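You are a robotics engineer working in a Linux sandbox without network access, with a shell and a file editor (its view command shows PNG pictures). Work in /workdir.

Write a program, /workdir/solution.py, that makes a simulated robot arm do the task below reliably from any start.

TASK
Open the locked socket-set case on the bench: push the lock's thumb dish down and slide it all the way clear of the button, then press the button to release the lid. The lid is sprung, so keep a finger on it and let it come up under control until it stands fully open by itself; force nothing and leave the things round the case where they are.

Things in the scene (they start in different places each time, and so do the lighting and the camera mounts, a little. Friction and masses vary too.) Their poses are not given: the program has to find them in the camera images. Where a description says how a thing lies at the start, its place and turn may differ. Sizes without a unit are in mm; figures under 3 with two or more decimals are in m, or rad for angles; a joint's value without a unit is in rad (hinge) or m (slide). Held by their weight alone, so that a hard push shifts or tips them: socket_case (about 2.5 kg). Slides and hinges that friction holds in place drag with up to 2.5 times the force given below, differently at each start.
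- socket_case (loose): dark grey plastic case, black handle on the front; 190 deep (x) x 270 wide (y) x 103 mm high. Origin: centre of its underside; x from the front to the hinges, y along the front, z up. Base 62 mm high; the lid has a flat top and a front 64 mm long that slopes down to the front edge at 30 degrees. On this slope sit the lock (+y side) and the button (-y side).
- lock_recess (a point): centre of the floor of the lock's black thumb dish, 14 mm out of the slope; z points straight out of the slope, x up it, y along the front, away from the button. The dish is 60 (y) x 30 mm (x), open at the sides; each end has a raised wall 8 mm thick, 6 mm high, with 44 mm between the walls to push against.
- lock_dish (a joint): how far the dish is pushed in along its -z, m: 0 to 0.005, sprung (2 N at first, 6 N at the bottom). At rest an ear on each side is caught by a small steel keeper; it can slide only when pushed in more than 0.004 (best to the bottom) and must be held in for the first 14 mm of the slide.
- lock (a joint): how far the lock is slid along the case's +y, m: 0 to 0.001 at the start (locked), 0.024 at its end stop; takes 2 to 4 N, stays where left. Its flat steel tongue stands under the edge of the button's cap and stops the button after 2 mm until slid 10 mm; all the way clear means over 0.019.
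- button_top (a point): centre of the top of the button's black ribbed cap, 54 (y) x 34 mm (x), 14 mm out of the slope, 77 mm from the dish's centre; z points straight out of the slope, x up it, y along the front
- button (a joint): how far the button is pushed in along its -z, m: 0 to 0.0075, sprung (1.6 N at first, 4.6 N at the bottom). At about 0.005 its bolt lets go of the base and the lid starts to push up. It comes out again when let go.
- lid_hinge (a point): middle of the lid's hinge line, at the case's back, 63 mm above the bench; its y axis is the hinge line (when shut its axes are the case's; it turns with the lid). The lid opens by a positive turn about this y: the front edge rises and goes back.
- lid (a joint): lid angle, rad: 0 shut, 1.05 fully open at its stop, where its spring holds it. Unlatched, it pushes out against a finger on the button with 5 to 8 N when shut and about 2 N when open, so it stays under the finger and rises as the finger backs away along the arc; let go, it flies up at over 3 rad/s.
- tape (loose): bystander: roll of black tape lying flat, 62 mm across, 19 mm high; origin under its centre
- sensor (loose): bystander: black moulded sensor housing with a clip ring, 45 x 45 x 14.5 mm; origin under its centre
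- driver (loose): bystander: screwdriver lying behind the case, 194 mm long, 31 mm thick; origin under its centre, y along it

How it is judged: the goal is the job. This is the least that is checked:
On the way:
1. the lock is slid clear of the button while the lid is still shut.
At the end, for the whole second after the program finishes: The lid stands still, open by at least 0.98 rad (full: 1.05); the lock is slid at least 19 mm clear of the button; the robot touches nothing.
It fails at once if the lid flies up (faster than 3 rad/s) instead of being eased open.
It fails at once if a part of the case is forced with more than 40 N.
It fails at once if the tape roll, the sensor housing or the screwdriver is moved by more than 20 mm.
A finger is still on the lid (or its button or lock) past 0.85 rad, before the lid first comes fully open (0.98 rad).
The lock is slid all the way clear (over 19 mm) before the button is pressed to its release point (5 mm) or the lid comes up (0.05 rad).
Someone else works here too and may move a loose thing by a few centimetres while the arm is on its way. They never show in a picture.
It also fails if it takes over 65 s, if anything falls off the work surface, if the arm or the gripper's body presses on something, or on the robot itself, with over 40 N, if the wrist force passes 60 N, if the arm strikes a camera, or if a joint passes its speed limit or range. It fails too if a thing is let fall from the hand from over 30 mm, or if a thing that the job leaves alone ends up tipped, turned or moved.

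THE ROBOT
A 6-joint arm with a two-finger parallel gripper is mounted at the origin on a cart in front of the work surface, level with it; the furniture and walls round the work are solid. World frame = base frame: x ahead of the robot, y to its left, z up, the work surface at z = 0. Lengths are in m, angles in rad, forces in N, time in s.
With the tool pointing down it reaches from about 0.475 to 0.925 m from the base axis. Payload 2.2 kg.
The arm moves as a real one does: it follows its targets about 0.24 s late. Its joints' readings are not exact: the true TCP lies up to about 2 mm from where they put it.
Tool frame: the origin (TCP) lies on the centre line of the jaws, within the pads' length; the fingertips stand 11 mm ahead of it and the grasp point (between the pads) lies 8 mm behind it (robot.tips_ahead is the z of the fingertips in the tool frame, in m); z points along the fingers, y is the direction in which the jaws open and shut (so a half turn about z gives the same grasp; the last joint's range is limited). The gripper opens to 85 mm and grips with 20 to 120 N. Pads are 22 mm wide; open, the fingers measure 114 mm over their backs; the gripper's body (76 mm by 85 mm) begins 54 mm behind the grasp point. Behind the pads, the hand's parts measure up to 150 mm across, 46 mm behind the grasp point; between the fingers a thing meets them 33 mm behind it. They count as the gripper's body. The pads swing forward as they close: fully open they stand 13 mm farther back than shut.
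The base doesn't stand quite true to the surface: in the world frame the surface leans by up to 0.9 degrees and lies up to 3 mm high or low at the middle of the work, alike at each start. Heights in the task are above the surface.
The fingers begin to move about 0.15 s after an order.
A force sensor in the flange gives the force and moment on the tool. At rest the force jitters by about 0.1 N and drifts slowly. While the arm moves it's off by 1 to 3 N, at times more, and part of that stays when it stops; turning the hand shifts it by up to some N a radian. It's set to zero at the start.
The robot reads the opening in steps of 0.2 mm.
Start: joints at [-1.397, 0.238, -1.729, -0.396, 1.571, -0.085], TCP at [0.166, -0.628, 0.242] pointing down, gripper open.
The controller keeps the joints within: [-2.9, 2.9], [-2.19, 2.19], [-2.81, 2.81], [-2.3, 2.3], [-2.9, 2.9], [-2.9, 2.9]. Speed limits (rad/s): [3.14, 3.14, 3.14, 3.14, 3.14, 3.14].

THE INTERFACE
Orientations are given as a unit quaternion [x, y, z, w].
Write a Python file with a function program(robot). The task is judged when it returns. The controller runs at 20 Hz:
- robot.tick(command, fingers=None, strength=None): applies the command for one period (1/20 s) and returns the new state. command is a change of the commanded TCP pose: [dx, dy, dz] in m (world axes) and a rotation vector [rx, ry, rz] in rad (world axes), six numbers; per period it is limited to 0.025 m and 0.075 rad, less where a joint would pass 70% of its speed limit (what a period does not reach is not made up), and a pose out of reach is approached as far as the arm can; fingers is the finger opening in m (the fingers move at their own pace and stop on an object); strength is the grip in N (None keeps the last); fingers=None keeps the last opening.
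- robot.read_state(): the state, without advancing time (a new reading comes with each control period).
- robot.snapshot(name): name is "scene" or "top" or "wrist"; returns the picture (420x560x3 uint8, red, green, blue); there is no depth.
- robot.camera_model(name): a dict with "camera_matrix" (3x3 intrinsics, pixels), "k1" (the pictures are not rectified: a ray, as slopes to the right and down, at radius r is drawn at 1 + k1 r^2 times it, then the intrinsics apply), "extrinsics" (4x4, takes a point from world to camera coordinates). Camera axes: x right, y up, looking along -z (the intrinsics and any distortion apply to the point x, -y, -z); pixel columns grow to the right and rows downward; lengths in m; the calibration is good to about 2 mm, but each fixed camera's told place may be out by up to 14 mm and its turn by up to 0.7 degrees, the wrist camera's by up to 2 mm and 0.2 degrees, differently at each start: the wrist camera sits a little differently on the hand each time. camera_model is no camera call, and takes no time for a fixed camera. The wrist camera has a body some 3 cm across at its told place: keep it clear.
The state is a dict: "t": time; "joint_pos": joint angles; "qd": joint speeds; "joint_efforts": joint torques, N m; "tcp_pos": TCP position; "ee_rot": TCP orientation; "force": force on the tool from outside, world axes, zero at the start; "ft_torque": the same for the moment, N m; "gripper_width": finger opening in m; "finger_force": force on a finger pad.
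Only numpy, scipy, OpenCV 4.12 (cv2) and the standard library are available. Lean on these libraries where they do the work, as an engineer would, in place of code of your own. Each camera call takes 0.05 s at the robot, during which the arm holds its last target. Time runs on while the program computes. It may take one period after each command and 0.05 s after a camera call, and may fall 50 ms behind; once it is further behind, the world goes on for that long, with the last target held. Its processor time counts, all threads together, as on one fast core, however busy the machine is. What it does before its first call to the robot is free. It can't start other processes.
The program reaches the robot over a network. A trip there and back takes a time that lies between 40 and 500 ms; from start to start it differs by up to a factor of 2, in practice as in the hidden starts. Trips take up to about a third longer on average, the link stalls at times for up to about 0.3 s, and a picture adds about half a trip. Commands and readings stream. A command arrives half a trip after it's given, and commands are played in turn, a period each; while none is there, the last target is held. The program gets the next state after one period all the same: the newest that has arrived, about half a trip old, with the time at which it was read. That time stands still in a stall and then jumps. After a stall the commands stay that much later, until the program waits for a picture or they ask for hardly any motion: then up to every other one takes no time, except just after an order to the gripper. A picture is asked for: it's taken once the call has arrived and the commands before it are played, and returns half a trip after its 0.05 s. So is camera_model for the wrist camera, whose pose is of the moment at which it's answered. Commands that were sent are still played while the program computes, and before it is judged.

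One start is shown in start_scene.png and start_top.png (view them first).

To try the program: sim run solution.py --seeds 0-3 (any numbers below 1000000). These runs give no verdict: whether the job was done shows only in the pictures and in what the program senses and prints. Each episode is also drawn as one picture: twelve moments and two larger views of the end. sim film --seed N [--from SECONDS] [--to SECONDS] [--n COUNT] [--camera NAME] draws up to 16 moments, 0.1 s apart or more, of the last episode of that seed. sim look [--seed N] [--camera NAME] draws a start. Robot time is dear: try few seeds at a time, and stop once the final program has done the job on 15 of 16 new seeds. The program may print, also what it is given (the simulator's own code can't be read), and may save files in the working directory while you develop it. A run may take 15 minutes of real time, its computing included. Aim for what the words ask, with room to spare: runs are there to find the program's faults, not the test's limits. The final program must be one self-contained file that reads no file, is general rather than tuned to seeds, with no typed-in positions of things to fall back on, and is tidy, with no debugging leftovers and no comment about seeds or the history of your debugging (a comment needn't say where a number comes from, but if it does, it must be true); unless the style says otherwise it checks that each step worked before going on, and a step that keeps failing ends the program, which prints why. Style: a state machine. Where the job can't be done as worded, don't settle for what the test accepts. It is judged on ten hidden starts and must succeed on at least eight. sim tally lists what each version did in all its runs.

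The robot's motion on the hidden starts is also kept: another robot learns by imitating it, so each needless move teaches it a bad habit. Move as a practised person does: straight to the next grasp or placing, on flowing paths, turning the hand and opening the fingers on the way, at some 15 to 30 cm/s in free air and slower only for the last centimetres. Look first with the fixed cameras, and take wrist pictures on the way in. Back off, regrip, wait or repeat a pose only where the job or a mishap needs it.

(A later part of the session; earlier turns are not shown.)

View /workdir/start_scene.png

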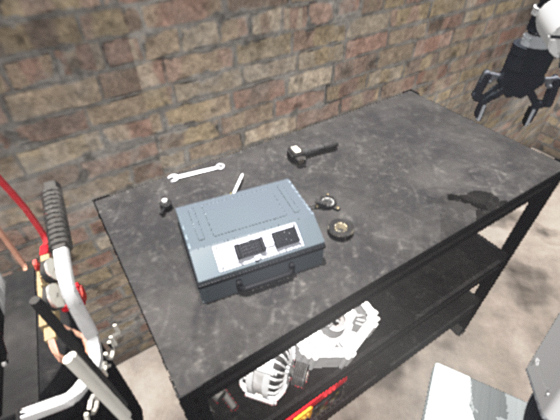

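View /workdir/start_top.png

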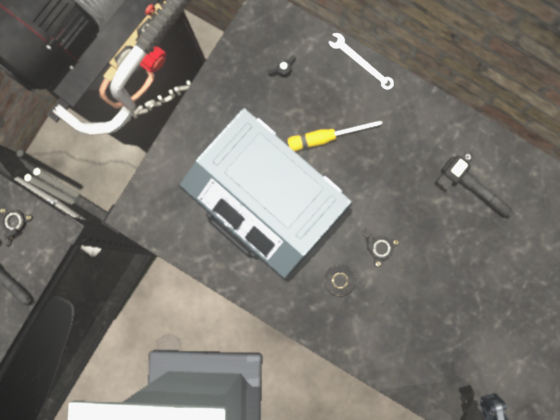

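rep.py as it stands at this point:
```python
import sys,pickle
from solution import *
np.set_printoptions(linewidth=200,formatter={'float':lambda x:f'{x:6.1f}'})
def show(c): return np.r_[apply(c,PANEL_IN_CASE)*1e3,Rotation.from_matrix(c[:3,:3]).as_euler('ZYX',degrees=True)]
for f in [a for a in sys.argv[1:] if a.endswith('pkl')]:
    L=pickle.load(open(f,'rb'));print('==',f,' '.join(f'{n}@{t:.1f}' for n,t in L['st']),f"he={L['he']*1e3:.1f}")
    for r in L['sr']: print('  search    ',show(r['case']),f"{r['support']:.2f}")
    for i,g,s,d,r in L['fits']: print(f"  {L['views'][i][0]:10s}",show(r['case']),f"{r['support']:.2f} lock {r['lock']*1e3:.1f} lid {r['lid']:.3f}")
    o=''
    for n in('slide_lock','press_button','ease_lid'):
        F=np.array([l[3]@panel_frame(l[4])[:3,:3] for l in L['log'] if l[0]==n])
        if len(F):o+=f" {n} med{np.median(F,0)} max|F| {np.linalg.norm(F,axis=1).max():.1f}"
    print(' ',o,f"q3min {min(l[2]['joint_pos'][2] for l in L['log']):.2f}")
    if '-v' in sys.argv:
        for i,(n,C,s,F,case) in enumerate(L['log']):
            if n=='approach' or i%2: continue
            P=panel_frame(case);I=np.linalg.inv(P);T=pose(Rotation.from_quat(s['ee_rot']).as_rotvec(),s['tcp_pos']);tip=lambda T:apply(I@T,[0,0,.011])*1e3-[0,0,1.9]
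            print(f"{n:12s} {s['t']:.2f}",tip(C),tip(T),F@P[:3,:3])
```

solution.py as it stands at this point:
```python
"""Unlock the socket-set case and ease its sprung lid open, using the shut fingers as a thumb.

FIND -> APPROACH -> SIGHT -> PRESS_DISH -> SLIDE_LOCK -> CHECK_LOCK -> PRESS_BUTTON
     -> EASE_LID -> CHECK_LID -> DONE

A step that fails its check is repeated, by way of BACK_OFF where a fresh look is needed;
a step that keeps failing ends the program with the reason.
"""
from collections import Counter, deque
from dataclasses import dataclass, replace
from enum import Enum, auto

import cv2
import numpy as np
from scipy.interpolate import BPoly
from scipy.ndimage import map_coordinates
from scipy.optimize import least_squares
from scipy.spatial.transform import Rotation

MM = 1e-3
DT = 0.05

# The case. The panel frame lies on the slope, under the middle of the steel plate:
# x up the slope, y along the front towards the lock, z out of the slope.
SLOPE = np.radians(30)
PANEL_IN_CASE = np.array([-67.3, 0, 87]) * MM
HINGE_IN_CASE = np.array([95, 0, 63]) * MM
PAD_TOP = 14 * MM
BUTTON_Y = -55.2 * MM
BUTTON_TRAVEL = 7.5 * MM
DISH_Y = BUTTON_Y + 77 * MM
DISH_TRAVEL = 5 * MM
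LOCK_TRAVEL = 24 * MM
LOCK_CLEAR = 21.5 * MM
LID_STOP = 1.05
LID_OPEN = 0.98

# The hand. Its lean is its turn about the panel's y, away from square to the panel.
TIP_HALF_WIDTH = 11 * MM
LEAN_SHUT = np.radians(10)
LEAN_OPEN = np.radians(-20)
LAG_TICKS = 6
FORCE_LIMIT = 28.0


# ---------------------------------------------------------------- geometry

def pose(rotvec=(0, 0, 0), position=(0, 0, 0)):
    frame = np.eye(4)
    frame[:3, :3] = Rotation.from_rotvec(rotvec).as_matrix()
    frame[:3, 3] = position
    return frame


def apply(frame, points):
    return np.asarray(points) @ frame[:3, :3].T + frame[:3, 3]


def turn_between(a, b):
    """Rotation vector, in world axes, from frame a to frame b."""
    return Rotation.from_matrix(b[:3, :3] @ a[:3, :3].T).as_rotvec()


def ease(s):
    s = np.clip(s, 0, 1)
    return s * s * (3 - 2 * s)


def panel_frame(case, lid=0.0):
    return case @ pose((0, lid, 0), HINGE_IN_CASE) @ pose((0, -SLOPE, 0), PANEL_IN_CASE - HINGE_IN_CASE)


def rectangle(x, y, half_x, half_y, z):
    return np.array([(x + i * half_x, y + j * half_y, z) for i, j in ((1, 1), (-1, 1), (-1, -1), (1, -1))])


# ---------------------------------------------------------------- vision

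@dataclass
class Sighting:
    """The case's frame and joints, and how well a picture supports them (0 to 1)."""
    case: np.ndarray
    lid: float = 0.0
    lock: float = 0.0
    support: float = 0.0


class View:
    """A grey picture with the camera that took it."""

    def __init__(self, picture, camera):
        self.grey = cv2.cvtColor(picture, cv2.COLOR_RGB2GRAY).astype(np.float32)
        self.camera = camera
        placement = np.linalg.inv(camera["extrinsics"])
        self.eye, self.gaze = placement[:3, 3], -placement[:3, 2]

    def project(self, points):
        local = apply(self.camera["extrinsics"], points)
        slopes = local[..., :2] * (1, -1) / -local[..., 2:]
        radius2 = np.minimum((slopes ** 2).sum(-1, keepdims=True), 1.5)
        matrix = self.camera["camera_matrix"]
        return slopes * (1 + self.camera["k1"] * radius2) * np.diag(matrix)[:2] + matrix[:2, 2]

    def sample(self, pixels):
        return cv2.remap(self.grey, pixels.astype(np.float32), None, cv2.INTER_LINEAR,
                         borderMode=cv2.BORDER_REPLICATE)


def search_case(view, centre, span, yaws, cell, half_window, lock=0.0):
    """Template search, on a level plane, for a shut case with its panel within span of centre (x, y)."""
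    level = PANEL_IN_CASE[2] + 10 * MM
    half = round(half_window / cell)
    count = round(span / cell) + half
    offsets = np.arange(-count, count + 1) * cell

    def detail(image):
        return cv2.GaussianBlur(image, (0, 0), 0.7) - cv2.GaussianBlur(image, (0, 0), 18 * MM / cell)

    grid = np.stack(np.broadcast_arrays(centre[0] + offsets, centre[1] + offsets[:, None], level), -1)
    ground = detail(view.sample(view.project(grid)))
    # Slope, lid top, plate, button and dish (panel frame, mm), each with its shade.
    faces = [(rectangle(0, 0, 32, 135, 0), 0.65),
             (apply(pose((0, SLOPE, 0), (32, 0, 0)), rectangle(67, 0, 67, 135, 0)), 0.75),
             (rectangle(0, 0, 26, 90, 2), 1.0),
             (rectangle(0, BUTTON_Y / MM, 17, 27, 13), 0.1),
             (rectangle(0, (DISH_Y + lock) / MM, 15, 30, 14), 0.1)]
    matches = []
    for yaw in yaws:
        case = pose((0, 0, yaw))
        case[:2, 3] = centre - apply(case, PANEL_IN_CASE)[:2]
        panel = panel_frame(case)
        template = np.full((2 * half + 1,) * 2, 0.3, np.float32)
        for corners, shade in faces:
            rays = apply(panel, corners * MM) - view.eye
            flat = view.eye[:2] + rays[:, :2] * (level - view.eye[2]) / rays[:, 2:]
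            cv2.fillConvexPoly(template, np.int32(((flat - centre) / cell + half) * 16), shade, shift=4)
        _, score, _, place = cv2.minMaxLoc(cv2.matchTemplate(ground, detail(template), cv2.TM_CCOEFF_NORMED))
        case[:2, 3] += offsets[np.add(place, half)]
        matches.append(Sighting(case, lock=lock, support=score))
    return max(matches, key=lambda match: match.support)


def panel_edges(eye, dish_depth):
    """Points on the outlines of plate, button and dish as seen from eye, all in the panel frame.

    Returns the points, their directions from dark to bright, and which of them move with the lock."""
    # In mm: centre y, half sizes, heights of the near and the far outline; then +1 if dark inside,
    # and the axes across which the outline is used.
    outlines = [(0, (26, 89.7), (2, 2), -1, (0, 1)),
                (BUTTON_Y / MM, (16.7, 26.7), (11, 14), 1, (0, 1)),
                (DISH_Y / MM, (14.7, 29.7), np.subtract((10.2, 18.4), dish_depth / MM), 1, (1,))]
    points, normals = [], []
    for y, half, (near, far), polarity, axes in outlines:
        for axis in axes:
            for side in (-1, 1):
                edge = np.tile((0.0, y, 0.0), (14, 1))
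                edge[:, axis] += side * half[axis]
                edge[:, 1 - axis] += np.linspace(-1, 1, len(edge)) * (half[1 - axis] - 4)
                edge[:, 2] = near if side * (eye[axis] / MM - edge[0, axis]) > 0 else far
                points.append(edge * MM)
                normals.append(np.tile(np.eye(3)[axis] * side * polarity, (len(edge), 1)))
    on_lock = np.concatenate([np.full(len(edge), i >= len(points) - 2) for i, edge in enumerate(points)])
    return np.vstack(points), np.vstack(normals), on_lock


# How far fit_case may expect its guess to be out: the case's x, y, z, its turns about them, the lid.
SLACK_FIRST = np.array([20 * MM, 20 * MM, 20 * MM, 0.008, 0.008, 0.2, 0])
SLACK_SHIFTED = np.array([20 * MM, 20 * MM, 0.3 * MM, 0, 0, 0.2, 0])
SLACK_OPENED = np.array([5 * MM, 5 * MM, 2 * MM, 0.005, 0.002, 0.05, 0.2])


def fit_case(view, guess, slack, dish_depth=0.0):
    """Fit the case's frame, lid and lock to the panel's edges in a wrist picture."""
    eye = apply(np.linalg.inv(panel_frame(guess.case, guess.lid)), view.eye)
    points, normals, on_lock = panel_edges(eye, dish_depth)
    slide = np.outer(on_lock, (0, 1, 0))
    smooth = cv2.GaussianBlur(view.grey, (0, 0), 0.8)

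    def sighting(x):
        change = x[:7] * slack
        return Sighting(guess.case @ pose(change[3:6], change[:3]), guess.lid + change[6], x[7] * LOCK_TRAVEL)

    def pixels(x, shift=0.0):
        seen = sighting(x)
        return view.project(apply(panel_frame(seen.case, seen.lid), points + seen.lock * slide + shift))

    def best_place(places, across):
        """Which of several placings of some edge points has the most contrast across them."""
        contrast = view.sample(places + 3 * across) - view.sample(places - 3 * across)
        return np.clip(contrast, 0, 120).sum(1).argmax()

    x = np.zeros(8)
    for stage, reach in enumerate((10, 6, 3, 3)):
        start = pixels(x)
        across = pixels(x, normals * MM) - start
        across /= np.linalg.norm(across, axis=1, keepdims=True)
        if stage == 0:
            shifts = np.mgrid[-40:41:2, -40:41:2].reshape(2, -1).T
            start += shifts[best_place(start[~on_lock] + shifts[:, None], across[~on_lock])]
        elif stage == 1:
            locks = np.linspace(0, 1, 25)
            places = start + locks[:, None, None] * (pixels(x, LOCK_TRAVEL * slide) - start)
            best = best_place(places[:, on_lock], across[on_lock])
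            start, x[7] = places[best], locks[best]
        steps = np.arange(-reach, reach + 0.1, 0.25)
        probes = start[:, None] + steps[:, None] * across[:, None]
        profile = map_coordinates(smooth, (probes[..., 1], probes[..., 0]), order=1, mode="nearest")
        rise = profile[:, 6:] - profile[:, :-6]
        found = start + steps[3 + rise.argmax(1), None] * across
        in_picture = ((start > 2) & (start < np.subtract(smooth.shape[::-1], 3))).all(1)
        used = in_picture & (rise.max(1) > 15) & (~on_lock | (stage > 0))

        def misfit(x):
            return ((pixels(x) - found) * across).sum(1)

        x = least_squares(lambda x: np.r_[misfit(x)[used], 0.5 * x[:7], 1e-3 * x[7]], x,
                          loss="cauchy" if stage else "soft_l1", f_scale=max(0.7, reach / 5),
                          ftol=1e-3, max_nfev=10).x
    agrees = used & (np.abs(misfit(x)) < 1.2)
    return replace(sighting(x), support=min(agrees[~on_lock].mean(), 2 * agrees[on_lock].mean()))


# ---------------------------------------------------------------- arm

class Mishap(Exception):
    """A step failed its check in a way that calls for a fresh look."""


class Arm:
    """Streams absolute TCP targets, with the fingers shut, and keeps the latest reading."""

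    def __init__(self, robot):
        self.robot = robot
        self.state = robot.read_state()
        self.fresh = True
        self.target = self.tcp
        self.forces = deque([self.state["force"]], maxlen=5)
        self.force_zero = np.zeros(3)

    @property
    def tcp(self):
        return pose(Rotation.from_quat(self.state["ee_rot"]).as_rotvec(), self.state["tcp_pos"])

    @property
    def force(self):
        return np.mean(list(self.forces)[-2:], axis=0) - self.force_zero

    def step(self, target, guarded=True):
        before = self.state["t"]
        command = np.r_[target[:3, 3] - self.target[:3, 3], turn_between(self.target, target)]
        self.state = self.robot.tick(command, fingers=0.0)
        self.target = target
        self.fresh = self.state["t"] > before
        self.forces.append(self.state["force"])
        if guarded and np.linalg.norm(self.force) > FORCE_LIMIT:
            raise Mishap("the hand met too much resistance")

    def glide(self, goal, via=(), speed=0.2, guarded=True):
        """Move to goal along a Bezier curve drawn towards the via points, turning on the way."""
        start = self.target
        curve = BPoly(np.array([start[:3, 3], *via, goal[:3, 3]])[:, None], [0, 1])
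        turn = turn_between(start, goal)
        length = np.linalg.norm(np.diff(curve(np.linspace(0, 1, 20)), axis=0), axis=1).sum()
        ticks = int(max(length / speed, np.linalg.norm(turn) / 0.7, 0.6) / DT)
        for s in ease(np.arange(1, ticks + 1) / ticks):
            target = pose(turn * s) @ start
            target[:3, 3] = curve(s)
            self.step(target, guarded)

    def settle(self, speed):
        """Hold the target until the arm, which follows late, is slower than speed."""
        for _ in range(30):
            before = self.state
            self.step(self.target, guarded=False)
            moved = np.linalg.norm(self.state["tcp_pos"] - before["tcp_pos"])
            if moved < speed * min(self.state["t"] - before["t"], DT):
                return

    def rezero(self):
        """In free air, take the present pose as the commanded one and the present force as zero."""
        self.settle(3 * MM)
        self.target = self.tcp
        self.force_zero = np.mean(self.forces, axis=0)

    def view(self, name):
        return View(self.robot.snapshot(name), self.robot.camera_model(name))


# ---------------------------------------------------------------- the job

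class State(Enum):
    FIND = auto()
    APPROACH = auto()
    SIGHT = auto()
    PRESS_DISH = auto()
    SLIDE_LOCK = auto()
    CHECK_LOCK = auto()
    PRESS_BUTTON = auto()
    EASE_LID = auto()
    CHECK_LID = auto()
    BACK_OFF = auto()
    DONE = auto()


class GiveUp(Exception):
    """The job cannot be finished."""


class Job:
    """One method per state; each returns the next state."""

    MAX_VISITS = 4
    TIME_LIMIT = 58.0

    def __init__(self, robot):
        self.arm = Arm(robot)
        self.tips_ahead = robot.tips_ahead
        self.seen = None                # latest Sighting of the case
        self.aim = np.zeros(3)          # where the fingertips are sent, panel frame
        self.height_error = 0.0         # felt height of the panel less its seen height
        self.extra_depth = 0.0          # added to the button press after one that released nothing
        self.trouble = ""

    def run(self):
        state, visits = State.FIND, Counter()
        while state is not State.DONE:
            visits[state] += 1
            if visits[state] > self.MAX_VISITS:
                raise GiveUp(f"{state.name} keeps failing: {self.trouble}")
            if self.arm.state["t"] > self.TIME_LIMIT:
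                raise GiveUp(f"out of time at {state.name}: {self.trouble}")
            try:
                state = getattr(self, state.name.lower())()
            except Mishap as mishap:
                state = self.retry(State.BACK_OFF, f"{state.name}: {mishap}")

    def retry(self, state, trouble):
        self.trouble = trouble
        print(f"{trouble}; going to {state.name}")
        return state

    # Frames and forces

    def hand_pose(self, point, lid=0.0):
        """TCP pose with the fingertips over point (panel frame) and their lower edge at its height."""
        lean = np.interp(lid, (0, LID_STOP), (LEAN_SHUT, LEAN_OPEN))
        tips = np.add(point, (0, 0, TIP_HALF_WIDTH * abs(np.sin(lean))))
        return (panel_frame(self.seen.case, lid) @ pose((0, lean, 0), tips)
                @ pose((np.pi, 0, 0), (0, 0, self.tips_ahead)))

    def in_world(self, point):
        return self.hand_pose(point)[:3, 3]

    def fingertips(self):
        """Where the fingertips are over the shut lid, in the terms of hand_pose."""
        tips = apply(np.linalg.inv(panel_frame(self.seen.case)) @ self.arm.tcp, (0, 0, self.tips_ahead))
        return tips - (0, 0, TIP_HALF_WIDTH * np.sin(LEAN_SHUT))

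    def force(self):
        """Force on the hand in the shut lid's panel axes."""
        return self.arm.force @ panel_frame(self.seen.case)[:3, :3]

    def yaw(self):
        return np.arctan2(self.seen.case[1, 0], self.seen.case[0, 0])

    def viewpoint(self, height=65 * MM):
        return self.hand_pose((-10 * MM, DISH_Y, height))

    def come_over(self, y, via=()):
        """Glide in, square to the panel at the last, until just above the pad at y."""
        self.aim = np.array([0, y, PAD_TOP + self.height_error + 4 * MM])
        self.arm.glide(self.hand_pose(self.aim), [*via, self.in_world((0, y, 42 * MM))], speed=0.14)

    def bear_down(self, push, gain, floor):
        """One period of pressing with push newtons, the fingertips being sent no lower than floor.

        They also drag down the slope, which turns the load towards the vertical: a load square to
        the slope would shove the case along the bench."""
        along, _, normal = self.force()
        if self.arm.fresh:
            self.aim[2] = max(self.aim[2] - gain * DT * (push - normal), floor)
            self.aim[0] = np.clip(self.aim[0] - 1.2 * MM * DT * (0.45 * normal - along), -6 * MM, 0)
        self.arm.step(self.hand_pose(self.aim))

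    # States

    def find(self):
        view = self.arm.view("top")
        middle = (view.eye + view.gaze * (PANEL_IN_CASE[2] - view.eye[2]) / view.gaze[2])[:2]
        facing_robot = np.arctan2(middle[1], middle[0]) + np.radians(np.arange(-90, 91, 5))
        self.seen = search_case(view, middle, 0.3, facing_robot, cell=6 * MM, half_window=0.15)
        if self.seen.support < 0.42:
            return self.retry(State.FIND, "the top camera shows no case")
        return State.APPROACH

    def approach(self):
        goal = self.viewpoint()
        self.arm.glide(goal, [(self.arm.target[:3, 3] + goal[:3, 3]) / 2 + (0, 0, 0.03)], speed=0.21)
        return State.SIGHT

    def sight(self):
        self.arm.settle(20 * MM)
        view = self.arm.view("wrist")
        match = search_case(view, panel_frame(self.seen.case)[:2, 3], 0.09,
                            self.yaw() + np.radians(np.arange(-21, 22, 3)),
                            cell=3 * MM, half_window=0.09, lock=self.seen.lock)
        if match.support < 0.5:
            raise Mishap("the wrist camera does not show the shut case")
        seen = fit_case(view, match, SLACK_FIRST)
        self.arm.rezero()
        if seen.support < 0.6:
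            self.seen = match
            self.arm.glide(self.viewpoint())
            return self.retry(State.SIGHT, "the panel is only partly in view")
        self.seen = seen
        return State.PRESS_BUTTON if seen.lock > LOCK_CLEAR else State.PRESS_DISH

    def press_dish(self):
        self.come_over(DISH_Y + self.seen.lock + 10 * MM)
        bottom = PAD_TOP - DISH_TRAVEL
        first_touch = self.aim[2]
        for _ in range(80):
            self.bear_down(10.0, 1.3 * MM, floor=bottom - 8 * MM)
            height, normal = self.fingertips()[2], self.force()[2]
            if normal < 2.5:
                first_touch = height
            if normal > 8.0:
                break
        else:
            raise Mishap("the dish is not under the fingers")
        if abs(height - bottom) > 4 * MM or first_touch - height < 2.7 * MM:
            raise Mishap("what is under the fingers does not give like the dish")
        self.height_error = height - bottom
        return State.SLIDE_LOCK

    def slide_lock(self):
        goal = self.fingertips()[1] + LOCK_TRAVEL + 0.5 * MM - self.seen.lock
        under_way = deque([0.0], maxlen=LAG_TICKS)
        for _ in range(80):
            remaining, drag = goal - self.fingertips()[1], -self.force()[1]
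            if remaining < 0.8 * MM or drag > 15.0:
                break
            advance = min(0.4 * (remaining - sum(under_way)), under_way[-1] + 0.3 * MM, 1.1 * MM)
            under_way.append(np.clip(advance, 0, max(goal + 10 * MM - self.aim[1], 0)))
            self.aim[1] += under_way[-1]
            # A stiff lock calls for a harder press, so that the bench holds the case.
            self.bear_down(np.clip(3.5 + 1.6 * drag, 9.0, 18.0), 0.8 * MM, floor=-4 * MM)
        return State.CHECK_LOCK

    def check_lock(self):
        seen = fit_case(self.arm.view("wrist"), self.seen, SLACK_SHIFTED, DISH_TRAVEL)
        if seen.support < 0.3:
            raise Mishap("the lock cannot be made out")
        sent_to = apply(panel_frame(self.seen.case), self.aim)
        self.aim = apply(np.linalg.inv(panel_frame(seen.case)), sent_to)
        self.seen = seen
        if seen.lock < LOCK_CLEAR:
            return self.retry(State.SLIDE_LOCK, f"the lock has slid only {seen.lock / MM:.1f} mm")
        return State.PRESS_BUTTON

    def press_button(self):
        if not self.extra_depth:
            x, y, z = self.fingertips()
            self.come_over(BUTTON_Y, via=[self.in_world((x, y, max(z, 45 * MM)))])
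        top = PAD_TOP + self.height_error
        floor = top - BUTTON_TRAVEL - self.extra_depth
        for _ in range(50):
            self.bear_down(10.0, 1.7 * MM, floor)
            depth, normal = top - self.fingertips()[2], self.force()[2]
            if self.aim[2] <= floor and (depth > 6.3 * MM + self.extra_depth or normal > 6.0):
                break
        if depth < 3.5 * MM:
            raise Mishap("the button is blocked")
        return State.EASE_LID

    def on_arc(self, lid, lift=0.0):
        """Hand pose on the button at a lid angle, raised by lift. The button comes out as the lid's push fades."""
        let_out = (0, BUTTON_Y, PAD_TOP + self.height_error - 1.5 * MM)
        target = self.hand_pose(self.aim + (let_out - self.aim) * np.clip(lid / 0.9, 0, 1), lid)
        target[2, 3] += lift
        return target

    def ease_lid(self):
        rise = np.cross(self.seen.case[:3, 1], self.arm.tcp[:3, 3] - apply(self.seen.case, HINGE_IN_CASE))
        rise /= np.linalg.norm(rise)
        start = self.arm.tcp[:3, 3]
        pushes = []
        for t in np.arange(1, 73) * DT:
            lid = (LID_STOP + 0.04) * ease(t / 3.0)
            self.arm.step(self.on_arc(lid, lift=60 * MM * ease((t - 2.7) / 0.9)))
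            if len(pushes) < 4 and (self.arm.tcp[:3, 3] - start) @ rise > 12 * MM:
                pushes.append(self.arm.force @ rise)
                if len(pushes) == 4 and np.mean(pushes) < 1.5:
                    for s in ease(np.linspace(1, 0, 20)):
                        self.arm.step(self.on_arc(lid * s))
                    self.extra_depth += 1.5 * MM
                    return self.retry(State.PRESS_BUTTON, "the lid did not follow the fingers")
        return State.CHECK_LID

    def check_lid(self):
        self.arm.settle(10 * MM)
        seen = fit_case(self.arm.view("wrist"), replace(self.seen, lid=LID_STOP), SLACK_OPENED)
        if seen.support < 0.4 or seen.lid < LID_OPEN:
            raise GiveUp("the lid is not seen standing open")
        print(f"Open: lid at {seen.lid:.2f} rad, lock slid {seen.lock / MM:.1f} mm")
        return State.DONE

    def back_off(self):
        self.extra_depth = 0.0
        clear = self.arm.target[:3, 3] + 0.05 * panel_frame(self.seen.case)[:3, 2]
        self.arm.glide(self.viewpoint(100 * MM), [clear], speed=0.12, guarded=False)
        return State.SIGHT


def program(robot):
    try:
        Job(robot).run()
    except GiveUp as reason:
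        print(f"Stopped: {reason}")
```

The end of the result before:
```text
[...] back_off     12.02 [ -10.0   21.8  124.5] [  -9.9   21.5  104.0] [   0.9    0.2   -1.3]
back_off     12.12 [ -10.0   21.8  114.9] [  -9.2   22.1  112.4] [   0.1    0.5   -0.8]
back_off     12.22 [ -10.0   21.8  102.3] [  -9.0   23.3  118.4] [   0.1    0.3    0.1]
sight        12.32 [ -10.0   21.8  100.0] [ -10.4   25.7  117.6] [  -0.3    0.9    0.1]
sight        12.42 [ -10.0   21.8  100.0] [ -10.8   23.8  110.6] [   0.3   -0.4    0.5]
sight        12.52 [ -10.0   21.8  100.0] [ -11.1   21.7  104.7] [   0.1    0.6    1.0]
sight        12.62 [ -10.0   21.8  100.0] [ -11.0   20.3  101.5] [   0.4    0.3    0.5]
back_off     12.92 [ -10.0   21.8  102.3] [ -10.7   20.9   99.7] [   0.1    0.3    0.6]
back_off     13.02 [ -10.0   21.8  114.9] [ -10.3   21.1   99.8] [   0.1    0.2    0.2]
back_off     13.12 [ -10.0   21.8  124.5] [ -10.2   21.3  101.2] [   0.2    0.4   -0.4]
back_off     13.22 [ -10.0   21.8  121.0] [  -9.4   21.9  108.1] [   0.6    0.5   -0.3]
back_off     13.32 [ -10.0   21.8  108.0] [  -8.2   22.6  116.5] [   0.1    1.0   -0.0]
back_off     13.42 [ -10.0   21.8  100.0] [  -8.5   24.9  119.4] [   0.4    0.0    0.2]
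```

```bash
cd /workdir; python3 - <<'E'
s=open('solution.py').read()
def rep(a,b,c):
    global s
    i=s.index(a);j=s.index(b,i);s=s[:i]+c+s[j:]
rep('    def come_over','    # States','''    def raised(self, height):
        """TCP position with the fingertips lifted straight off the panel to at least height."""
        x, y, z = self.fingertips()
        return self.in_world((x, y, max(z, height)))

    def come_over(self, y):
        """Glide in, clear of the dish's walls and at last from above, until just over the pad at y."""
        self.aim = np.array([1 * MM, y, PAD_TOP + self.height_error + 4 * MM])
        via = [self.in_world(self.aim + 25 * MM * UP)]
        if self.fingertips()[2] < 30 * MM:
            via.insert(0, self.raised(45 * MM))
        self.arm.glide(self.hand_pose(self.aim), via, speed=0.13)

    def bear_down(self, push, gain, floor):
        """One period of pressing with push newtons into the panel, sent no lower than floor.

        The hand presses vertically: a load square to the slope would shove the case along the bench."""
        if self.arm.fresh:
            shortfall = max(push - self.force()[2], -1.0)
            self.aim -= UP / UP[2] * min(gain * DT * shortfall, self.aim[2] - floor)
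            self.aim[0] = max(self.aim[0], -6 * MM)
        self.arm.step(self.hand_pose(self.aim))

''')
s=s.replace("LID_OPEN = 0.98\n","LID_OPEN = 0.98\nUP = np.array([np.sin(SLOPE), 0, np.cos(SLOPE)])    # the vertical in the shut lid's panel frame\n")
s=s.replace("self.height_error = height - bottom\n","self.height_error = height - bottom + HAND_FLEX\n").replace("LAG_TICKS = 6\n","HAND_FLEX = 0.5 * MM\nLAG_TICKS = 6\n")
s=s.replace("np.clip(3.5 + 1.6 * drag, 9.0, 18.0)","np.clip(3.5 + 1.6 * drag, 9.5, 18.0)")
rep('    def press_button','    def on_arc','''    def press_button(self):
        """Always leads to EASE_LID: once the lid may be free, the only safe way out is along its arc."""
        self.come_over(BUTTON_Y)
        floor = PAD_TOP + self.height_error - BUTTON_TRAVEL - self.extra_depth
        for _ in range(40):
            self.bear_down(11.0, 1.6 * MM, floor)
            if self.aim[2] < floor + 0.1 * MM:
                break
        for _ in range(LAG_TICKS - 1):
            self.arm.step(self.arm.target, guarded=False)
        return State.EASE_LID

''')
rep('    def ease_lid','    def check_lid','''    def ease_lid(self):
        start = self.arm.tcp[:3, 3]
        rise = np.cross(self.seen.case[:3, 1], start - apply(self.seen.case, HINGE_IN_CASE))
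        rise /= np.linalg.norm(rise)
        pushes = []
        for t in np.arange(1, 73) * DT:
            lid = (LID_STOP + 0.04) * ease(t / 3.0)
            self.arm.step(self.on_arc(lid, lift=60 * MM * ease((t - 2.7) / 0.9)), guarded=False)
            if np.linalg.norm(self.arm.force) > FORCE_LIMIT:
                raise GiveUp("the lid resists on its way up")
            if len(pushes) < 4 and (self.arm.tcp[:3, 3] - start) @ rise > 12 * MM:
                pushes.append(self.arm.force @ rise)
                if len(pushes) == 4 and np.mean(pushes) < 2.0 and self.seen_still_shut():
                    self.extra_depth += 1.5 * MM
                    return self.retry(self.next_press(), "the lid did not come up")
        return State.CHECK_LID

''')
s=s.replace('''    def viewpoint(''','''    def next_press(self):
        return State.PRESS_BUTTON if self.seen.lock > LOCK_CLEAR else State.PRESS_DISH

    def seen_still_shut(self):
        self.arm.settle(10 * MM)
        seen = fit_case(self.arm.view("wrist"), self.seen, SLACK_SHIFTED)
        if seen.support < 0.5:
            return False
        self.seen = seen
        return True

    def viewpoint(''')
s=s.replace("        return State.PRESS_BUTTON if seen.lock > LOCK_CLEAR else State.PRESS_DISH\n\n    def press_dish","        return self.next_press()\n\n    def press_dish")
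rep('    def back_off','def program','''    def back_off(self):
        self.arm.glide(self.viewpoint(100 * MM), [self.raised(70 * MM)], speed=0.12, guarded=False)
        return State.SIGHT


''')
s=s.replace("    # Frames and forces","    # Helpers")
open('solution.py','w').write(s)
E
rm logs/*; cat solution.py wrap.py > dev.py; sim run dev.py --seeds 1; python3 rep.py -v logs/*.pkl
```

```text
seed 1: ran (15.09 s)
  peaks (forces smoothed over 0.04 s; joint_speed as a share of its limit): {'wrist_N': 17.16, 'joint_speed': 0.23}
  printed:
    Open: lid at 1.05 rad, lock slid 23.5 mm
    logs/000_1977_7230.pkl
seed 1 drawn, picture: /workdir/pics/film_5_1.png
1 run
== logs/000_1977_7230.pkl find@0.0 approach@0.1 sight@2.9 press_dish@3.5 slide_lock@5.5 check_lock@7.4 press_button@7.6 ease_lid@9.6 check_lid@13.2 he=-2.1
  search     [ 512.3 -181.2   87.0  -38.9    0.0    0.0] 0.68
  search     [ 524.3 -196.2   87.0  -35.9    0.0    0.0] 0.83
  sight      [ 523.2 -196.4   89.1  -37.3    0.1    0.1] 1.00 lock -0.1 lid 0.000
  check_lock [ 523.0 -196.6   88.8  -37.6    0.1    0.1] 0.57 lock 23.4 lid 0.000
  check_lid  [ 526.9 -194.2   88.7  -37.8    0.1    1.0] 0.84 lock 23.5 lid 1.052
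   slide_lock med[   1.5   -3.3   13.3] max|F| 17.5 press_button med[   0.8    0.4    0.9] max|F| 12.5 ease_lid med[   2.1    0.4    2.7] max|F| 10.0 q3min -2.47
sight        2.97 [ -10.0   21.8   65.0] [  -4.3   10.0   70.4] [  -1.3    2.9    2.3]
sight        3.07 [ -10.0   21.8   65.0] [  -4.9   16.5   68.8] [  -1.1    3.3    2.3]
sight        3.17 [ -10.0   21.8   65.0] [  -5.0   19.6   67.7] [  -0.9    3.3    2.2]
sight        3.47 [ -10.0   21.8   65.0] [  -4.7   21.4   66.6] [  -0.9    3.3    2.4]
press_dish   3.57 [ -19.3   28.3   71.8] [ -20.8   28.1   73.3] [  -0.3   -0.2   -0.0]
press_dish   3.67 [  -9.9   29.3   61.4] [ -20.8   28.2   73.2] [  -0.4    0.1    0.1]
press_dish   3.77 [   0.1   30.5   46.5] [ -19.4   28.8   71.9] [  -1.0    0.1    0.2]
press_dish   3.87 [   4.3   31.4   32.1] [ -14.2   29.9   66.2] [  -0.9    0.3    0.1]
press_dish   3.97 [   2.8   31.7   21.9] [  -6.7   30.9   56.2] [  -1.3    0.1   -0.2]
press_dish   4.07 [   1.0   31.7   18.0] [  -0.9   31.7   44.1] [  -0.3    0.8    0.3]
press_dish   4.17 [   0.3   31.7   16.8] [   1.6   30.8   32.5] [   0.3    0.4    0.2]
press_dish   4.27 [  -0.5   31.7   15.4] [   2.5   27.7   24.2] [   0.4   -0.2   -0.4]
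press_dish   4.37 [  -1.3   31.7   14.1] [   1.3   30.4   20.1] [   0.5   -0.2   -0.1]
press_dish   4.47 [  -2.0   31.7   12.8] [   0.5   31.1   17.5] [   0.1    0.0    0.0]
press_dish   4.57 [  -2.8   31.7   11.5] [  -0.2   31.0   15.6] [   0.3    0.4   -0.0]
press_dish   4.67 [  -3.5   31.7   10.2] [  -0.8   30.9   14.0] [   0.2    0.0    0.2]
press_dish   4.77 [  -4.2   31.7    8.9] [  -1.1   30.9   12.7] [   0.1    0.3    1.3]
press_dish   4.87 [  -4.9   31.7    7.9] [  -1.4   30.9   11.7] [   1.5    0.4    2.6]
press_dish   4.97 [  -5.4   31.7    6.9] [  -1.5   30.9   10.7] [   2.5    0.1    3.2]
press_dish   5.07 [  -5.9   31.7    6.1] [  -1.9   31.0    9.6] [   3.8   -0.5    4.3]
press_dish   5.17 [  -6.0   31.7    5.3] [  -2.1   31.0    8.7] [   4.5   -0.6    4.9]
press_dish   5.27 [  -6.0   31.7    4.7] [  -2.4   31.1    7.9] [   4.9   -0.6    5.5]
press_dish   5.37 [  -6.0   31.7    4.1] [  -2.4   31.1    7.2] [   5.3   -1.1    6.3]
press_dish   5.47 [  -6.0   31.7    3.7] [  -2.4   31.2    6.6] [   4.7   -1.9    8.0]
slide_lock   5.57 [  -6.0   32.0    3.6] [  -2.3   31.2    6.2] [   3.9   -2.5   11.8]
slide_lock   5.67 [  -5.9   33.5    3.6] [  -2.3   31.4    5.9] [   2.4   -3.1   14.7]
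slide_lock   5.77 [  -5.9   35.7    3.7] [  -2.2   31.6    5.7] [   1.5   -3.1   16.8]
slide_lock   5.87 [  -5.8   37.9    3.8] [  -2.2   32.5    5.7] [   1.4   -3.1   17.0]
slide_lock   5.97 [  -5.8   40.1    3.9] [  -2.2   34.2    5.8] [   0.4   -3.5   16.5]
slide_lock   6.07 [  -5.8   42.3    4.0] [  -2.2   36.0    5.8] [   0.9   -3.2   15.5]
slide_lock   6.17 [  -5.7   44.5    4.0] [  -2.1   38.1    5.8] [   0.9   -3.5   15.1]
slide_lock   6.27 [  -5.7   46.7    4.1] [  -2.1   40.2    5.9] [   0.7   -3.4   15.1]
slide_lock   6.37 [  -5.6   48.9    4.2] [  -2.1   42.3    5.9] [   0.6   -3.7   13.9]
slide_lock   6.47 [  -5.6   51.1    4.3] [  -2.2   44.5    5.9] [   1.2   -3.3   13.6]
slide_lock   6.57 [  -5.5   53.3    4.4] [  -2.1   46.6    6.0] [   1.4   -3.2   13.1]
slide_lock   6.67 [  -5.5   55.0    4.4] [  -2.1   48.8    6.0] [   1.6   -3.4   13.0]
slide_lock   6.77 [  -5.4   55.6    4.5] [  -2.1   50.9    6.0] [   1.8   -3.8   12.4]
slide_lock   6.87 [  -5.4   55.9    4.6] [  -2.1   52.8    6.0] [   1.5   -2.9   11.5]
slide_lock   6.97 [  -5.3   56.3    4.7] [  -2.2   54.0    6.1] [   1.7   -3.1   11.4]
slide_lock   7.07 [  -5.3   56.6    4.8] [  -2.1   54.8    6.1] [   2.3   -3.0   10.8]
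slide_lock   7.17 [  -5.2   56.6    4.8] [  -2.1   55.0    6.1] [   1.8   -4.3   10.9]
slide_lock   7.27 [  -5.2   56.8    4.9] [  -2.1   55.0    6.1] [   1.9   -4.8   11.2]
slide_lock   7.37 [  -5.2   57.1    4.8] [  -2.1   55.0    6.0] [   2.0   -5.4   11.4]
press_button 7.67 [  -5.0   56.9    8.5] [  -2.1   55.5    6.4] [   1.9   -5.7   10.4]
press_button 7.77 [  -4.0   53.4   16.1] [  -2.1   55.4    6.4] [   2.5   -5.6   10.9]
press_button 7.87 [  -1.9   43.0   24.7] [  -2.0   55.3    7.3] [   3.1   -4.7    7.5]
press_button 7.97 [   0.9   24.4   31.1] [  -1.7   55.0   11.8] [   3.0   -1.0    2.7]
press_button 8.07 [   3.7    0.3   33.6] [  -4.4   52.5   18.1] [  -0.7    0.8   -0.2]
press_button 8.17 [   5.5  -23.7   32.1] [  -2.1   39.6   24.9] [  -0.2    1.7   -0.1]
press_button 8.27 [   5.6  -41.9   27.6] [   1.1   20.6   29.3] [  -0.8    1.2   -0.4]
press_button 8.37 [   4.0  -51.9   22.2] [   2.9   -0.9   30.0] [  -0.1    0.2    0.7]
press_button 8.47 [   2.0  -54.9   17.7] [   4.1  -21.8   28.1] [   0.3    0.8   -0.0]
press_button 8.57 [   1.0  -55.2   15.9] [   5.6  -39.6   25.6] [  -0.2   -0.1    0.2]
press_button 8.67 [  -0.0  -55.2   14.1] [   4.0  -47.4   21.9] [  -0.5    0.3   -0.2]
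press_button 8.77 [  -1.1  -55.2   12.4] [   2.5  -51.8   18.7] [   0.0    0.3   -0.2]
press_button 8.87 [  -2.1  -55.2   10.6] [   1.2  -53.3   16.3] [   0.2   -0.2    0.4]
press_button 8.97 [  -3.1  -55.2    8.9] [  -0.1  -53.9   14.1] [  -0.3    0.1    0.2]
press_button 9.07 [  -4.0  -55.2    7.2] [  -0.2  -53.9   12.7] [   1.2    0.6    2.1]
press_button 9.17 [  -4.8  -55.2    5.8] [  -0.7  -54.0   11.1] [   2.9    0.4    2.8]
press_button 9.27 [  -5.6  -55.2    4.5] [  -1.8  -54.2    9.3] [   3.2    1.0    3.4]
press_button 9.37 [  -5.6  -55.2    4.4] [  -2.7  -54.4    7.7] [   3.7    0.9    4.0]
press_button 9.47 [  -5.6  -55.2    4.4] [  -3.5  -54.4    6.4] [   3.9    0.9    4.1]
press_button 9.57 [  -5.6  -55.2    4.4] [  -3.7  -54.5    5.7] [   4.4    0.8    5.6]
ease_lid     9.67 [  -5.2  -55.2    4.9] [  -3.7  -54.4    5.6] [   3.3    0.6    8.4]
ease_lid     9.77 [  -4.0  -55.2    6.3] [  -3.7  -54.4    5.6] [   3.7    0.5    9.0]
ease_lid     9.87 [  -2.1  -55.2    8.5] [  -3.9  -54.5    5.5] [   4.5    0.4    8.6]
ease_lid     9.97 [   0.6  -55.2   11.4] [  -4.3  -54.5    5.7] [   6.1    0.5    6.7]
ease_lid     10.07 [   4.0  -55.2   14.9] [  -5.0  -54.5    6.3] [   4.2    0.8    4.0]
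ease_lid     10.17 [   8.2  -55.2   19.0] [  -4.2  -54.5    8.0] [   3.0    0.5    3.8]
ease_lid     10.27 [  13.0  -55.2   23.3] [  -1.5  -54.5   10.7] [   3.2    0.4    3.1]
ease_lid     10.37 [  18.6  -55.2   27.9] [   1.9  -54.4   14.0] [   2.8    0.3    3.2]
ease_lid     10.47 [  24.8  -55.2   32.7] [   6.0  -54.4   17.7] [   2.1    0.5    3.1]
ease_lid     10.57 [  31.7  -55.2   37.4] [  10.7  -54.4   21.8] [   1.3    0.0    3.6]
ease_lid     10.67 [  39.1  -55.2   42.0] [  15.7  -54.3   25.9] [  -0.1    0.1    5.5]
ease_lid     10.77 [  47.2  -55.2   46.6] [  21.4  -54.2   30.4] [  -1.5   -1.2    7.4]
ease_lid     10.87 [  55.8  -55.2   51.2] [  28.1  -54.2   34.8] [  -2.8   -1.0    8.8]
ease_lid     10.97 [  64.9  -55.2   55.3] [  35.8  -54.1   39.3] [  -1.5   -0.4    8.8]
ease_lid     11.07 [  74.3  -55.2   58.9] [  44.1  -54.1   43.8] [  -1.7   -1.2    8.9]
ease_lid     11.17 [  83.9  -55.2   62.0] [  52.7  -54.0   48.0] [  -1.1   -0.9    8.2]
ease_lid     11.27 [  93.5  -55.2   64.5] [  61.9  -53.9   52.1] [  -0.8   -0.4    7.1]
ease_lid     11.37 [ 103.2  -55.2   66.3] [  72.7  -53.9   56.8] [   1.8    1.2    3.0]
ease_lid     11.47 [ 112.6  -55.2   67.7] [  82.5  -53.8   60.0] [   2.0    0.7    1.0]
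ease_lid     11.57 [ 121.8  -55.2   68.4] [  92.1  -53.7   62.5] [   2.0   -0.0    1.3]
ease_lid     11.67 [ 130.5  -55.2   68.7] [ 101.6  -53.6   64.4] [   1.5   -0.8    1.5]
ease_lid     11.77 [ 138.8  -55.2   68.6] [ 111.0  -53.5   65.7] [   2.6    0.1    1.6]
ease_lid     11.87 [ 146.0  -55.2   68.1] [ 120.1  -53.5   66.6] [   2.2    0.3    1.8]
ease_lid     11.97 [ 152.5  -55.2   67.5] [ 128.7  -53.4   66.9] [   2.8    0.3    1.4]
ease_lid     12.07 [ 158.2  -55.2   66.7] [ 136.6  -53.3   66.9] [   3.2    0.5    0.6]
ease_lid     12.17 [ 163.0  -55.2   65.9] [ 143.8  -53.2   66.6] [   2.3    0.8    0.7]
ease_lid     12.27 [ 166.9  -55.2   65.1] [ 150.2  -53.2   66.0] [   2.8    0.8    1.1]
ease_lid     12.37 [ 170.7  -55.2   66.2] [ 155.9  -53.3   65.3] [   2.8    0.4    0.5]
ease_lid     12.47 [ 175.2  -55.2   70.6] [ 160.4  -53.1   64.7] [   2.7    0.4    2.1]
ease_lid     12.57 [ 179.8  -55.2   77.3] [ 163.9  -53.2   64.7] [   1.7    0.5    1.3]
ease_lid     12.67 [ 184.5  -55.2   85.5] [ 167.4  -53.2   66.5] [   1.5    0.8   -1.8]
ease_lid     12.77 [ 189.5  -55.1   94.2] [ 171.3  -54.2   70.6] [   0.4   -0.5   -3.5]
ease_lid     12.87 [ 194.2  -55.1  102.4] [ 177.8  -55.5   77.5] [   0.8    0.7   -4.0]
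ease_lid     12.97 [ 198.2  -55.1  109.3] [ 183.0  -56.6   84.2] [   0.9    0.6   -3.5]
ease_lid     13.07 [ 200.9  -55.1  114.1] [ 188.4  -56.7   92.4] [   0.7   -0.4   -3.8]
ease_lid     13.17 [ 201.9  -55.1  115.9] [ 193.7  -56.1  100.9] [   0.6    0.8   -3.0]
check_lid    13.27 [ 201.9  -55.1  115.9] [ 197.7  -56.3  107.6] [   1.3    0.9   -3.5]
check_lid    13.37 [ 201.9  -55.1  115.9] [ 200.1  -56.3  111.9] [   0.9    0.8   -3.4]
check_lid    13.47 [ 201.9  -55.1  115.9] [ 201.0  -56.0  113.9] [   0.9    0.1   -3.6]
check_lid    13.57 [ 201.9  -55.1  115.9] [ 201.4  -55.7  114.8] [   0.7    0.4   -3.5]
```

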